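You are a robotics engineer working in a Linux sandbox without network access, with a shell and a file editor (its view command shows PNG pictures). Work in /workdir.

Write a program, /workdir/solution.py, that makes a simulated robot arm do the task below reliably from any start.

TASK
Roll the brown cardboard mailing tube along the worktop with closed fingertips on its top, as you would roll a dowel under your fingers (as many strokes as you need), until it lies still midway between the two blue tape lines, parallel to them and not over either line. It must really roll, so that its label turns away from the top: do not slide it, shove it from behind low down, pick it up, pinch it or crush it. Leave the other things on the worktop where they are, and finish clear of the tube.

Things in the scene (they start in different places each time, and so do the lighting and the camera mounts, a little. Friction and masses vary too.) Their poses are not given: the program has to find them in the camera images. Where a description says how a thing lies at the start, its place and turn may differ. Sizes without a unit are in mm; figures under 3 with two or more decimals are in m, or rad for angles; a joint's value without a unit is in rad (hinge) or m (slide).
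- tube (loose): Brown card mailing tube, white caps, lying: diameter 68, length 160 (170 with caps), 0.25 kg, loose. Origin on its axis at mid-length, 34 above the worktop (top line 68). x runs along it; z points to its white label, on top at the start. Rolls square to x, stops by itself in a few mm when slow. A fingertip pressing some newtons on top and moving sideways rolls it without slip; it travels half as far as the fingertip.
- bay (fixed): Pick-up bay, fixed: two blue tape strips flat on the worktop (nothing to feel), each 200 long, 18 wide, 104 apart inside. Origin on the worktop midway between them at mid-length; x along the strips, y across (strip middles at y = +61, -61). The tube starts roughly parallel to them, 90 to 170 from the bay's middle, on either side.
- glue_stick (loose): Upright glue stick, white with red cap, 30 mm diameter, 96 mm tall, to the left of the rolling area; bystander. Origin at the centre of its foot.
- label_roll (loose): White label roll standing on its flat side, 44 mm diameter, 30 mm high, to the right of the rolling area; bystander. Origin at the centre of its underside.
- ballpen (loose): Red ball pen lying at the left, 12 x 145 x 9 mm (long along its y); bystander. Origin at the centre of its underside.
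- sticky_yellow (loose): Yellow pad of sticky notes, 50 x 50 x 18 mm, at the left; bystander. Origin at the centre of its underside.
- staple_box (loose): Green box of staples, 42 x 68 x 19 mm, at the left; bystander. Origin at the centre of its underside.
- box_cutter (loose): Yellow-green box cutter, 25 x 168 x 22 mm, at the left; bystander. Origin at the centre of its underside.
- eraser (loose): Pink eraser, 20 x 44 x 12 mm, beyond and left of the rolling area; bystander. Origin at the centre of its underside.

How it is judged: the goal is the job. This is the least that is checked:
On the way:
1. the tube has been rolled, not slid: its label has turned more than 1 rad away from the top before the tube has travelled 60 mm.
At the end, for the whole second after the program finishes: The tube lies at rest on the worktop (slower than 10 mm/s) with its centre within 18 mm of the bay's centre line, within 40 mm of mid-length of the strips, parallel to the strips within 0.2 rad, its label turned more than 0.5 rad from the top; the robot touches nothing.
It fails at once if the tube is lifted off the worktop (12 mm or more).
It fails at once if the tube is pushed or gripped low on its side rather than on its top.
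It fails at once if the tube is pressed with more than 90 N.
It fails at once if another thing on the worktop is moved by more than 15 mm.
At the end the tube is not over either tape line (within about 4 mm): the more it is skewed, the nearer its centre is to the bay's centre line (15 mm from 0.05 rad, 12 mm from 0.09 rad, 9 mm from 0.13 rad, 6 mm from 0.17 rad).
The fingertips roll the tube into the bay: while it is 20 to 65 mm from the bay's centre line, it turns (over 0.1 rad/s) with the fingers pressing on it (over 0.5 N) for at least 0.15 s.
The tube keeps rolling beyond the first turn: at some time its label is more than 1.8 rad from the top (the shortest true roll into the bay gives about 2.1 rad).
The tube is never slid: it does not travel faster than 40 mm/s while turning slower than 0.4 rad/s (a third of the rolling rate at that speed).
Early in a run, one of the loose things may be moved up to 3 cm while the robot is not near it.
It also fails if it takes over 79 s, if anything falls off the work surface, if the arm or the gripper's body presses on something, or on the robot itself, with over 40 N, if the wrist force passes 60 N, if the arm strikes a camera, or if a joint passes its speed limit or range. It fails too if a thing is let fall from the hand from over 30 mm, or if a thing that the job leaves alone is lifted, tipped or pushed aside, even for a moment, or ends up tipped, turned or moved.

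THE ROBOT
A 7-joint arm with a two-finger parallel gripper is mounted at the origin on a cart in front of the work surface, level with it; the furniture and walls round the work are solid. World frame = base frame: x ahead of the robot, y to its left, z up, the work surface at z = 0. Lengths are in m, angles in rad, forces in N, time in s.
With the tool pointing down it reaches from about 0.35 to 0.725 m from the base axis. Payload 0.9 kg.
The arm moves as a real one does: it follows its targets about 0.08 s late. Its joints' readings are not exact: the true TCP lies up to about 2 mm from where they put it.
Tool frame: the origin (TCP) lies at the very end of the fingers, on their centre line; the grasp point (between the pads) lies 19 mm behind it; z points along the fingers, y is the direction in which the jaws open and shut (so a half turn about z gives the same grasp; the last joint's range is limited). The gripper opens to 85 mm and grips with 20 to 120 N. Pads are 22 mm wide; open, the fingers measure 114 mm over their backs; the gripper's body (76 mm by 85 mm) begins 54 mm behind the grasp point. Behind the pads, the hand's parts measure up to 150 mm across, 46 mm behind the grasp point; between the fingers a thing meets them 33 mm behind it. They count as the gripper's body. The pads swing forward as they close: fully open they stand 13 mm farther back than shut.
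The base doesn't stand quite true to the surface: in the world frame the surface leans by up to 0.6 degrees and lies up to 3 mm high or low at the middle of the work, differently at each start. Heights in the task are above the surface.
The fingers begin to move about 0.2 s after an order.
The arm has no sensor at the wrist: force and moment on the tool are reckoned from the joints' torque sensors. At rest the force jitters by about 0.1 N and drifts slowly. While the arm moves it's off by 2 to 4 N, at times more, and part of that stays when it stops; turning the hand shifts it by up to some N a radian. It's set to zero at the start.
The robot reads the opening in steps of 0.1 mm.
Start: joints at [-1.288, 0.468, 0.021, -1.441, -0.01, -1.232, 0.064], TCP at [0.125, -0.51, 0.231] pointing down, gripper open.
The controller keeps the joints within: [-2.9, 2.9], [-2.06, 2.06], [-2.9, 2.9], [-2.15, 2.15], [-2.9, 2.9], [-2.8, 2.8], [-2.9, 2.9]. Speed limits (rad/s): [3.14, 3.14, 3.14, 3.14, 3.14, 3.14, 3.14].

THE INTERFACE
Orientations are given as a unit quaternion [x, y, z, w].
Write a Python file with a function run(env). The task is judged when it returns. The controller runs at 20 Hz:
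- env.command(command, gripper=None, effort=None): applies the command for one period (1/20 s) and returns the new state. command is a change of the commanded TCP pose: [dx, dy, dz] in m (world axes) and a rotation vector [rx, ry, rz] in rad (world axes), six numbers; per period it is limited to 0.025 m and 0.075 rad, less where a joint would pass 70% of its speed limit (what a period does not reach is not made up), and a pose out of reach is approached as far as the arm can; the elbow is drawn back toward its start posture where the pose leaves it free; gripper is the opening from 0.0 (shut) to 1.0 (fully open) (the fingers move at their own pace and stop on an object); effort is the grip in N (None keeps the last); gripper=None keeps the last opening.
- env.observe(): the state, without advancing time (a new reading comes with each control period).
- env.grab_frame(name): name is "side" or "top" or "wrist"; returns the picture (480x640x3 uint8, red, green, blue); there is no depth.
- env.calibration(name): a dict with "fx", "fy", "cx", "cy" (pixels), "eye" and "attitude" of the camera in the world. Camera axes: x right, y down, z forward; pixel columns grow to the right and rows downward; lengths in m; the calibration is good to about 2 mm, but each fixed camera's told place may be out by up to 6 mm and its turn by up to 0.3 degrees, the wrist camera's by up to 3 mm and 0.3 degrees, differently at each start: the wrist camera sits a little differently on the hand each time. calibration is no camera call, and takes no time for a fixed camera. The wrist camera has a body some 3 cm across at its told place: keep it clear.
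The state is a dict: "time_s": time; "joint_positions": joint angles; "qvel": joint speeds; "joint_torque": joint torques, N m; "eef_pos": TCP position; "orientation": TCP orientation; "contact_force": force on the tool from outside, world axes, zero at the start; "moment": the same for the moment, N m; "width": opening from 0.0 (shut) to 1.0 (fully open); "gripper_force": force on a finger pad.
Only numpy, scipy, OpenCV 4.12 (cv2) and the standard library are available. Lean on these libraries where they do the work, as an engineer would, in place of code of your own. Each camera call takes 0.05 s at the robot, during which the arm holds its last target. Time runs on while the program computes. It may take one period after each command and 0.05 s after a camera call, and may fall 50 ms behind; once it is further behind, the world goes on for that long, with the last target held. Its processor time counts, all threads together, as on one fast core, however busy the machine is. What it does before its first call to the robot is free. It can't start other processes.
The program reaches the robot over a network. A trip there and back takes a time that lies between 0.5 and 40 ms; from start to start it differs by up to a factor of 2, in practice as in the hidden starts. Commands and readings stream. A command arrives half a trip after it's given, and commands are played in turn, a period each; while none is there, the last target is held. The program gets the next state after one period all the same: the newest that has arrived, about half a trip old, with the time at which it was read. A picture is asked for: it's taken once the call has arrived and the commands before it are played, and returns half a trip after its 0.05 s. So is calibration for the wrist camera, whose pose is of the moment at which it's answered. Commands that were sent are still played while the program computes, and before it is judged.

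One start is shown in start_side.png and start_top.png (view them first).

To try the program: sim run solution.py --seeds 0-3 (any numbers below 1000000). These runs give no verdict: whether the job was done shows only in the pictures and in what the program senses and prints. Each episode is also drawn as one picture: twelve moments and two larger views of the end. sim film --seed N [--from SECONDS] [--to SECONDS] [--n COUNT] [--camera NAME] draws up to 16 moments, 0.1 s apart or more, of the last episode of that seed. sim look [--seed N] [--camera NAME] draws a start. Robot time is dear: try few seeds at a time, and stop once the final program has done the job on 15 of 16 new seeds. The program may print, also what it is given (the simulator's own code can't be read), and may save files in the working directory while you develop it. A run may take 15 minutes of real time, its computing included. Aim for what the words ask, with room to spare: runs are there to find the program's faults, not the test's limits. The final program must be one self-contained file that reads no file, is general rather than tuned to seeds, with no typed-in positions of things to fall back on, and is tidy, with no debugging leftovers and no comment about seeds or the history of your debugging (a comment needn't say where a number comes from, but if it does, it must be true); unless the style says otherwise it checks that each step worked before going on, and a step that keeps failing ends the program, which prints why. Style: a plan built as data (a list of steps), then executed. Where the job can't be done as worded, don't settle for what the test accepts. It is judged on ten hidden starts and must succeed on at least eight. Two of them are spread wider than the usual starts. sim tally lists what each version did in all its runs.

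View /workdir/start_side.png

View /workdir/start_top.png

```bash
cd /workdir; ls -la; sim --help; sim run --help; sim look --help; sim film --help; nproc
```

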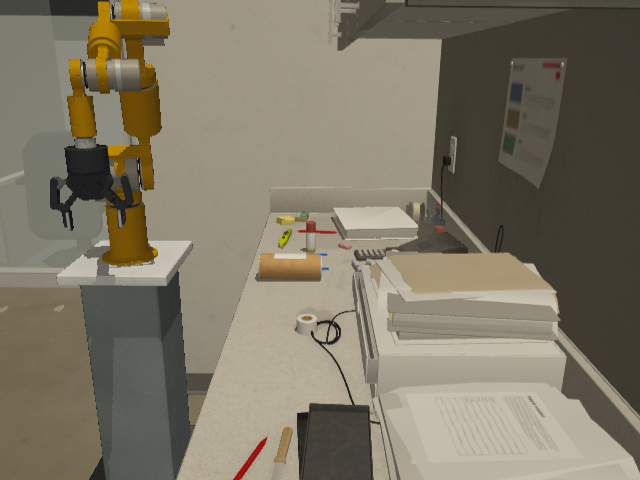

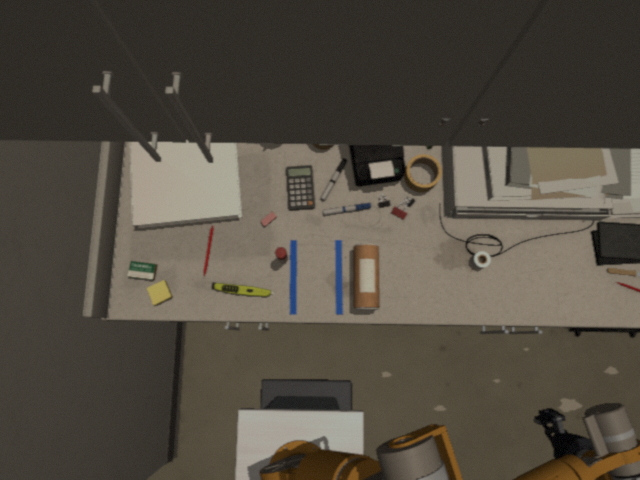

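```text
total 792
drwxr-xr-x  3 agent agent   4096 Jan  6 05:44 .
drwxr-xr-x 23 root  root    4096 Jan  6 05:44 ..
drwxr-xr-x  2 agent agent   4096 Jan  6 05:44 pics
-rw-r--r--  1 agent agent 381995 Jan  1  1970 start_side.png
-rw-r--r--  1 agent agent 411780 Jan  1  1970 start_top.png
usage: sim [-h] {run,look,film,tally} ...

positional arguments:
  {run,look,film,tally}

options:
  -h, --help            show this help message and exit
usage: sim run [-h] [--seeds SEEDS] [--film] program

positional arguments:
  program

options:
  -h, --help     show this help message and exit
  --seeds SEEDS
  --film
usage: sim look [-h] [--seed SEED] [--camera CAMERA]

options:
  -h, --help       show this help message and exit
  --seed SEED
  --camera CAMERA
usage: sim film [-h] [--seed SEED] [--from START] [--to STOP] [--n N]
                [--camera CAMERA]

options:
  -h, --help       show this help message and exit
  --seed SEED
  --from START
  --to STOP
  --n N
  --camera CAMERA
4
```

```bash
cd /workdir; mkdir -p d; cat > probe.py <<'E'
import numpy as np, cv2, pickle, time, os
def run(env):
    s=env.observe(); print(s)
    out={}
    for n in ("top","side","wrist"):
        out[n]=(env.grab_frame(n),env.calibration(n)); print(n,out[n][1])
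    k=len([f for f in os.listdir('/workdir/d') if f.startswith('p')])
    pickle.dump(out,open('/workdir/d/p%d_%d.pkl'%(k,int(out['top'][1]['eye'][0]*1e6)),'wb'))
E
sim run probe.py --seeds 0-5; ls d pics; sim tally
```

```text
seed 0: ran (1.51 s)
  peaks (forces smoothed over 0.04 s; joint_speed as a share of its limit): {'wrist_N': 0.07, 'joint_speed': 0.0}
  printed:
    {'time_s': 0.0, 'joint_positions': array([-1.28761389,  0.46903308,  0.0205865 , -1.44200952, -0.00968681,
           -1.23204051,  0.06442929]), 'qvel': array([-0.00300655, -0.00150492, -0.00241959,  0.00413403,  0.0011765 ,
            0.00565776,  0.00031958]), 'joint_torque': array([-5.86056395e-02, -2.73784370e+01, -9.17073849e-01,  1.05743918e+01,
           -4.85390316e-01,  3.65270885e-03,  1.04678323e-02]), 'eef_pos': array([ 0.12520432, -0.50952481,  0.23071836]), 'orientation': array([ 7.86933767e-01, -6.17037078e-01, -5.24080927e-04, -4.64393896e-04]), 'contact_force': array([0., 0., 0.]), 'moment': array([-0.00304669, -0.00197071, -0.00458271]), 'gripper_force': 0.0, 'width': 0.9993793911007026}
    top {'fx': 502.8282476830588, 'fy': 502.8282476830588, 'cx': 315.88963701384336, 'cy': 232.52693118403351, 'eye': array([ 0.3226246 , -0.03161581,  1.34222184]), 'attitude': array([-0.70153454,  0.70496284, -0.0723106 ,  0.0751523 ])}
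    side {'fx': 542.5018365487691, 'fy': 542.5018365487691, 'cx': 321.4783645527477, 'cy': 236.26235253335395, 'eye': array([ 0.53237654, -1.51552208,  0.52644115]), 'attitude': array([ 0.80697936, -0.02160082,  0.00201446, -0.59018104])}
    wrist {'fx': 521.5641375361445, 'fy': 521.5641375361445, 'cx': 322.0930205600249, 'cy': 241.90561750514527, 'eye': array([ 0.15974056, -0.56914624,  0.37402497]), 'attitude': array([-0.11897255,  0.98399015,  0.13177663, -0.01561497])}
seed 1: ran (1.5 s)
  peaks (forces smoothed over 0.04 s; joint_speed as a share of its limit): {'wrist_N': 0.06, 'joint_speed': 0.0}
  printed:
    {'time_s': 0.0, 'joint_positions': array([-1.28760341,  0.46904901,  0.02055477, -1.44212894, -0.00968601,
           -1.23198999,  0.06439215]), 'qvel': array([-0.00246256, -0.000225  ,  0.00268734,  0.00167906,  0.00193827,
            0.00331523,  0.00063719]), 'joint_torque': array([ 1.61158471e-01, -2.74594041e+01, -8.27566908e-01,  8.24390808e+00,
           -4.57827887e-01,  1.50926428e-03,  1.02544293e-02]), 'eef_pos': array([ 0.12518461, -0.50949175,  0.2306727 ]), 'orientation': array([ 7.86939950e-01, -6.17029144e-01, -5.62807653e-04, -4.83177546e-04]), 'contact_force': array([0., 0., 0.]), 'moment': array([ 0.00452227, -0.01034674,  0.00306119]), 'gripper_force': 0.0, 'width': 0.9993793911007026}
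    top {'fx': 502.8282476830588, 'fy': 502.8282476830588, 'cx': 315.88963701384336, 'cy': 232.52693118403351, 'eye': array([ 0.33323001, -0.03410441,  1.33693201]), 'attitude': array([-0.69776846,  0.71088103, -0.0642772 ,  0.06029741])}
    side {'fx': 542.5018365487691, 'fy': 542.5018365487691, 'cx': 321.4783645527477, 'cy': 236.26235253335395, 'eye': array([ 0.55447279, -1.50727256,  0.55608981]), 'attitude': array([ 0.81750422, -0.01522145, -0.00099547, -0.57572056])}
    wrist {'fx': 521.5641375361445, 'fy': 521.5641375361445, 'cx': 322.0930205600249, 'cy': 241.90561750514527, 'eye': array([ 0.1596757 , -0.56896162,  0.37374414]), 'attitude': array([-0.11896091,  0.98394386,  0.13212448, -0.01568159])}
seed 2: ran (1.52 s)
  peaks (forces smoothed over 0.04 s; joint_speed as a share of its limit): {'wrist_N': 0.01, 'joint_speed': 0.0}
  printed:
    {'time_s': 0.0, 'joint_positions': array([-1.28756738,  0.46905571,  0.02057307, -1.44211348, -0.00970154,
           -1.23197676,  0.06440461]), 'qvel': array([ 0.00172333,  0.00091383,  0.00194525, -0.00198051,  0.00103409,
            0.00046591,  0.00057996]), 'joint_torque': array([-1.09616270e-01, -2.13090346e+01, -9.48070123e-01,  8.25053179e+00,
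           -4.86432412e-01,  5.65093199e-03, -1.81525265e-03]), 'eef_pos': array([ 0.12521067, -0.50949761,  0.23067405]), 'orientation': array([ 7.86953824e-01, -6.17011463e-01, -5.55455066e-04, -4.74299182e-04]), 'contact_force': array([0., 0., 0.]), 'moment': array([ 0.00113892,  0.0059418 , -0.00323613]), 'gripper_force': 0.0, 'width': 0.9993793911007026}
    top {'fx': 502.8282476830588, 'fy': 502.8282476830588, 'cx': 315.88963701384336, 'cy': 232.52693118403351, 'eye': array([ 0.30604185, -0.05181897,  1.362689  ]), 'attitude': array([-0.69416892,  0.71243344, -0.06825831,  0.07686946])}
    side {'fx': 542.5018365487691, 'fy': 542.5018365487691, 'cx': 321.4783645527477, 'cy': 236.26235253335395, 'eye': array([ 0.55398905, -1.51640867,  0.53936452]), 'attitude': array([ 0.80641327, -0.01659676,  0.00326568, -0.59111042])}
    wrist {'fx': 521.5641375361445, 'fy': 521.5641375361445, 'cx': 322.0930205600249, 'cy': 241.90561750514527, 'eye': array([ 0.159682  , -0.56896232,  0.37373922]), 'attitude': array([-0.11896846,  0.98394232,  0.1321294 , -0.01567952])}
seed 3: ran (1.5 s)
  peaks (forces smoothed over 0.04 s; joint_speed as a share of its limit): {'wrist_N': 0.02, 'joint_speed': 0.0}
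  printed:
    {'time_s': 0.0, 'joint_positions': array([-1.28758091,  0.46905653,  0.02055892, -1.44211305, -0.00965327,
           -1.23199868,  0.06441054]), 'qvel': array([ 2.16551082e-04,  1.43972589e-03, -4.02667435e-04, -1.94583517e-03,
           -2.45379902e-05, -2.01161966e-03,  1.42821507e-04]), 'joint_torque': array([-2.17779659e-01, -2.14358304e+01, -1.01747594e+00,  8.21078912e+00,
           -4.97158117e-01,  3.37099412e-04,  1.26456165e-02]), 'eef_pos': array([ 0.12520792, -0.5094891 ,  0.23067238]), 'orientation': array([ 7.86938954e-01, -6.17030413e-01, -5.53642283e-04, -4.96792973e-04]), 'contact_force': array([0., 0., 0.]), 'moment': array([-0.00300976, -0.00418412, -0.00639824]), 'gripper_force': 0.0, 'width': 0.9993793911007026}
    top {'fx': 502.8282476830588, 'fy': 502.8282476830588, 'cx': 315.88963701384336, 'cy': 232.52693118403351, 'eye': array([ 0.31022781, -0.04669116,  1.3536973 ]), 'attitude': array([-0.69891434,  0.7080893 , -0.06867483,  0.07356669])}
    side {'fx': 542.5018365487691, 'fy': 542.5018365487691, 'cx': 321.4783645527477, 'cy': 236.26235253335395, 'eye': array([ 0.52651339, -1.51664905,  0.53977863]), 'attitude': array([ 0.81316448, -0.0021032 ,  0.02412259, -0.58153005])}
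    wrist {'fx': 521.5641375361445, 'fy': 521.5641375361445, 'cx': 322.0930205600249, 'cy': 241.90561750514527, 'eye': array([ 0.15969111, -0.56896011,  0.37373853]), 'attitude': array([-0.11897273,  0.98394187,  0.13212912, -0.01567758])}
seed 4: ran (1.5 s)
  peaks (forces smoothed over 0.04 s; joint_speed as a share of its limit): {'wrist_N': 0.07, 'joint_speed': 0.0}
  printed:
    {'time_s': 0.0, 'joint_positions': array([-1.28759779,  0.46906322,  0.02056314, -1.44199538, -0.00968144,
           -1.23199955,  0.0643697 ]), 'qvel': array([-0.0006943 , -0.00177268, -0.00165643,  0.00558289,  0.00102217,
           -0.00012859, -0.0003086 ]), 'joint_torque': array([ 1.28770173e-01, -2.14520292e+01, -8.64879050e-01,  1.05434320e+01,
           -4.73380753e-01,  1.06540855e-02, -4.53845659e-03]), 'eef_pos': array([ 0.12520791, -0.50954027,  0.23070788]), 'orientation': array([ 7.86950100e-01, -6.17016262e-01, -5.15245791e-04, -4.55395608e-04]), 'contact_force': array([0., 0., 0.]), 'moment': array([ 0.0118842 , -0.00853573,  0.01276227]), 'gripper_force': 0.0, 'width': 0.9993793911007026}
    top {'fx': 502.8282476830588, 'fy': 502.8282476830588, 'cx': 315.88963701384336, 'cy': 232.52693118403351, 'eye': array([ 0.33219151, -0.03427674,  1.3360153 ]), 'attitude': array([-0.67725808,  0.72858269, -0.07367964,  0.07113414])}
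    side {'fx': 542.5018365487691, 'fy': 542.5018365487691, 'cx': 321.4783645527477, 'cy': 236.26235253335395, 'eye': array([ 0.54217651, -1.50531944,  0.56153761]), 'attitude': array([ 0.81260479, -0.00715559,  0.0145786 , -0.5825888 ])}
    wrist {'fx': 521.5641375361445, 'fy': 521.5641375361445, 'cx': 322.0930205600249, 'cy': 241.90561750514527, 'eye': array([ 0.15973286, -0.56914647,  0.37401268]), 'attitude': array([-0.11896747,  0.98398946,  0.13178601, -0.01561834])}
seed 5: ran (1.49 s)
  peaks (forces smoothed over 0.04 s; joint_speed as a share of its limit): {'wrist_N': 0.02, 'joint_speed': 0.0}
  printed:
    {'time_s': 0.0, 'joint_positions': array([-1.28758508,  0.46903456,  0.02056198, -1.44214529, -0.00967391,
           -1.23202749,  0.06436407]), 'qvel': array([-0.00151741, -0.00244951,  0.00061375, -0.00093032,  0.00116515,
           -0.0023083 , -0.00195471]), 'joint_torque': array([-7.90672856e-02, -2.12755016e+01, -9.19072407e-01,  8.24529194e+00,
           -4.91904043e-01,  6.82944274e-03,  1.50994677e-02]), 'eef_pos': array([ 0.12519538, -0.50947086,  0.23067421]), 'orientation': array([ 7.86955046e-01, -6.17009867e-01, -5.74954090e-04, -5.00243791e-04]), 'contact_force': array([0., 0., 0.]), 'moment': array([-0.00100435,  0.00268833,  0.00430942]), 'gripper_force': 0.0, 'width': 0.9993793911007026}
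    top {'fx': 502.8282476830588, 'fy': 502.8282476830588, 'cx': 315.88963701384336, 'cy': 232.52693118403351, 'eye': array([ 0.29903177, -0.04814059,  1.36072953]), 'attitude': array([-0.68952262,  0.71620038, -0.07328502,  0.07902455])}
    side {'fx': 542.5018365487691, 'fy': 542.5018365487691, 'cx': 321.4783645527477, 'cy': 236.26235253335395, 'eye': array([ 0.56092168, -1.52235993,  0.52745566]), 'attitude': array([ 0.80689101, -0.01172857, -0.00350633, -0.59057349])}
    wrist {'fx': 521.5641375361445, 'fy': 521.5641375361445, 'cx': 322.0930205600249, 'cy': 241.90561750514527, 'eye': array([ 0.15968194, -0.5689618 ,  0.37374037]), 'attitude': array([-0.11896772,  0.98394239,  0.13212949, -0.01567986])}
6 run
d:
p0_322624.pkl
p1_306041.pkl
p2_310227.pkl
p3_333230.pkl
p4_299031.pkl
p5_332191.pkl

pics:
version 1, probe.py: 6 runs, on seeds 0-5; peak wrist force 0 N, highest fall 0 mm, largest shift of a thing to be left alone 0 mm
The program as it stands hasn't run.
```

```bash
cd /workdir; cat > mont.py <<'E'
import pickle,glob,cv2,numpy as np
ims=[];sd=[]
for f in sorted(glob.glob('d/p*.pkl')):
    o=pickle.load(open(f,'rb'))
    ims.append(cv2.resize(o['top'][0][170:350,200:440,::-1],None,fx=2.5,fy=2.5,interpolation=cv2.INTER_CUBIC))
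    sd.append(cv2.resize(o['side'][0][190:340,200:400,::-1],None,fx=3,fy=3,interpolation=cv2.INTER_CUBIC))
cv2.imwrite('m.png',np.vstack([np.hstack(ims[:3]),np.hstack(ims[3:6])]))
cv2.imwrite('m2.png',np.vstack([np.hstack(sd[:3]),np.hstack(sd[3:6])]))
cv2.imwrite('w.png',o['wrist'][0][...,::-1])
E
python3 mont.py
```

View /workdir/m.png

View /workdir/m2.png

View /workdir/w.png

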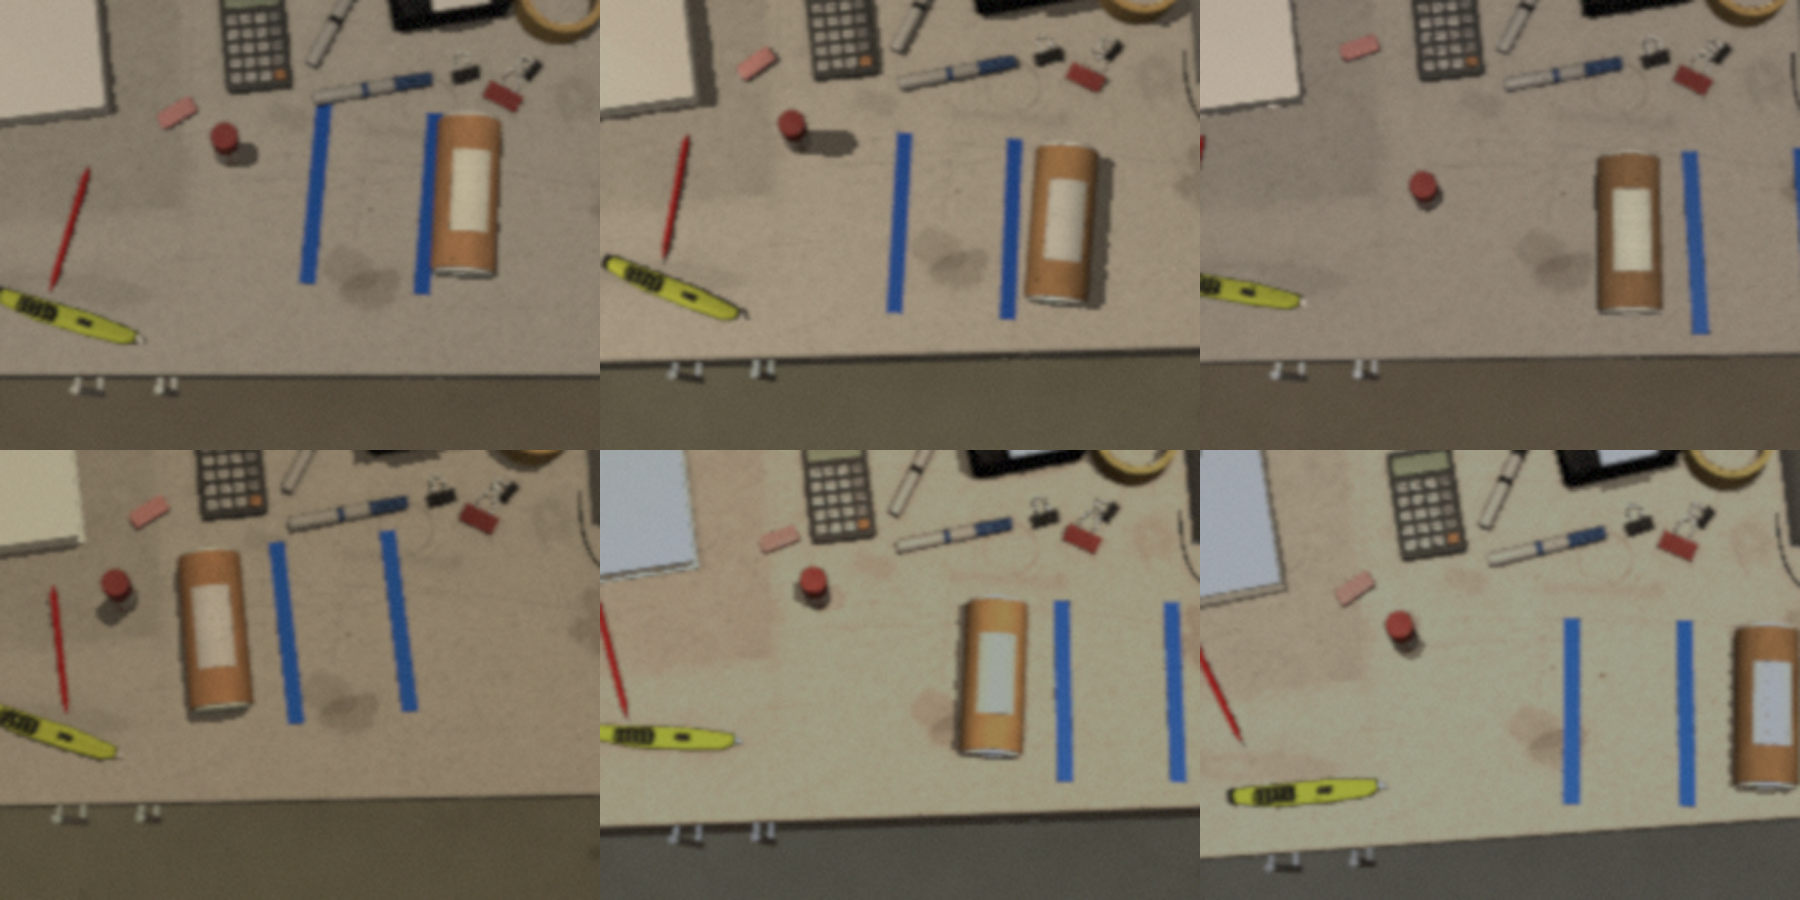

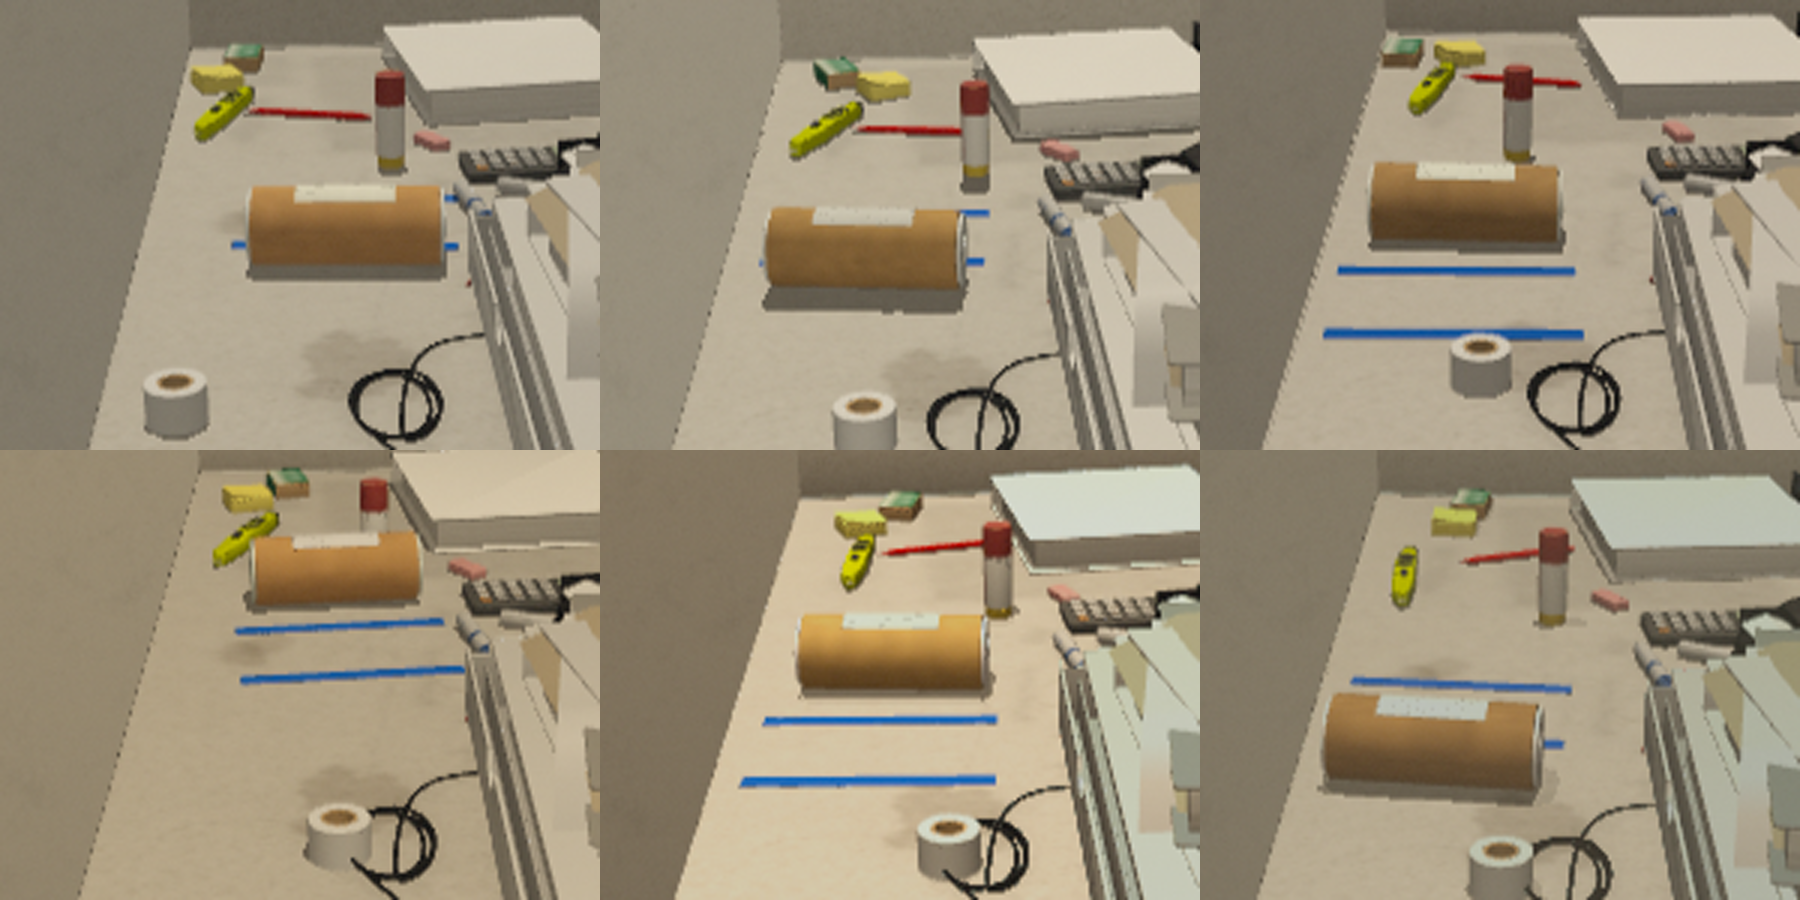

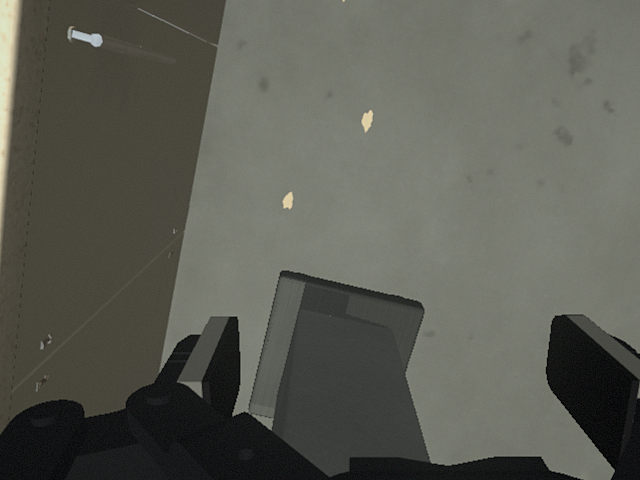

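```bash
cd /workdir; cat > vis.py <<'E'
import numpy as np, cv2
from scipy.spatial.transform import Rotation
from scipy.optimize import least_squares
from scipy.ndimage import map_coordinates, gaussian_filter1d
R_T=0.034
class View:
    def __init__(s,img,cal):
        s.img=img; s.eye=np.asarray(cal['eye'],float); s.rot=Rotation.from_quat(cal['attitude']).as_matrix()
        s.f=np.array([cal['fx'],cal['fy']]); s.c=np.array([cal['cx'],cal['cy']])
        rgb=cv2.GaussianBlur(img.astype(np.float32),(0,0),0.7)
        s.warm=(rgb[...,0]-rgb[...,2])/(rgb.sum(2)+30)
    def project(s,p):
        q=(p-s.eye)@s.rot
        return q[...,:2]/q[...,2:]*s.f+s.c
    def plan(s,z,cell=0.002,lo=(0.3,-0.45),hi=(0.72,0.45),src=None):
        x,y=np.meshgrid(np.arange(lo[0],hi[0],cell),np.arange(lo[1],hi[1],cell),indexing='ij')
        uv=s.project(np.stack([x,y,np.full_like(x,z)],-1)).astype(np.float32)
        return cv2.remap(s.warm if src is None else src,uv[...,0],uv[...,1],cv2.INTER_LINEAR)
def search(m,boxes,cell=0.002,lo=(0.3,-0.45)):
    best=(-1,None)
    g=np.arange(-60,61)*cell
    x,y=np.meshgrid(g,g[15:-15],indexing='ij')
    m=cv2.copyMakeBorder(m,60,60,45,45,cv2.BORDER_REPLICATE)
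    for a in np.arange(-0.4,0.41,0.04):
        u=x*np.cos(a)+y*np.sin(a); v=-x*np.sin(a)+y*np.cos(a)
        r=cv2.matchTemplate(m,boxes(u,v).astype(np.float32),cv2.TM_CCOEFF)
        _,sc,_,(j,i)=cv2.minMaxLoc(r)
        if sc>best[0]: best=(sc,np.array([lo[0]+i*cell,lo[1]+j*cell,a]))
    return best
tube_t=lambda u,v:(abs(u)<.08)&(abs(v)<.034)&~((abs(u)<.042)&(abs(v)<.018))
bay_t=lambda u,v:-1.0*((abs(u)<.1)&(abs(abs(v)-.061)<.009))
E
cat > t1.py <<'E'
from vis import *
import pickle,glob
ims=[]
for f in sorted(glob.glob('d/p*.pkl')):
    o=pickle.load(open(f,'rb')); v=View(*o['top'])
    m=v.plan(0); b=search(m,bay_t); t=search(v.plan(.04),tube_t)
    print(f,b,t); ims.append(np.clip(m*400+100,0,255).astype(np.uint8))
cv2.imwrite('m.png',np.vstack([np.hstack(ims[:3]),np.hstack(ims[3:6])]))
E
python3 t1.py
```

View /workdir/m.png

```text
d/p0_322624.pkl (441.6298828125, array([ 0.562, -0.114, -0.08 ])) (236.05230712890625, array([ 0.562, -0.214, -0.08 ]))
d/p1_306041.pkl (460.5287780761719, array([ 0.514, -0.108, -0.08 ])) (240.4834747314453, array([ 0.508, -0.22 , -0.12 ]))
d/p2_310227.pkl (412.2034606933594, array([ 0.492, -0.32 ,  0.04 ])) (213.75282287597656, array([ 0.498, -0.184, -0.04 ]))
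d/p3_333230.pkl (470.20123291015625, array([ 0.55, -0.1 ,  0.08])) (244.41213989257812, array([0.546, 0.036, 0.08 ]))
d/p4_299031.pkl (436.02081298828125, array([ 0.496, -0.288, -0.04 ])) (254.9106903076172, array([ 0.512, -0.15 , -0.08 ]))
d/p5_332191.pkl (438.1267395019531, array([ 0.486, -0.188, -0.08 ])) (235.30751037597656, array([ 0.48 , -0.328, -0.12 ]))
```

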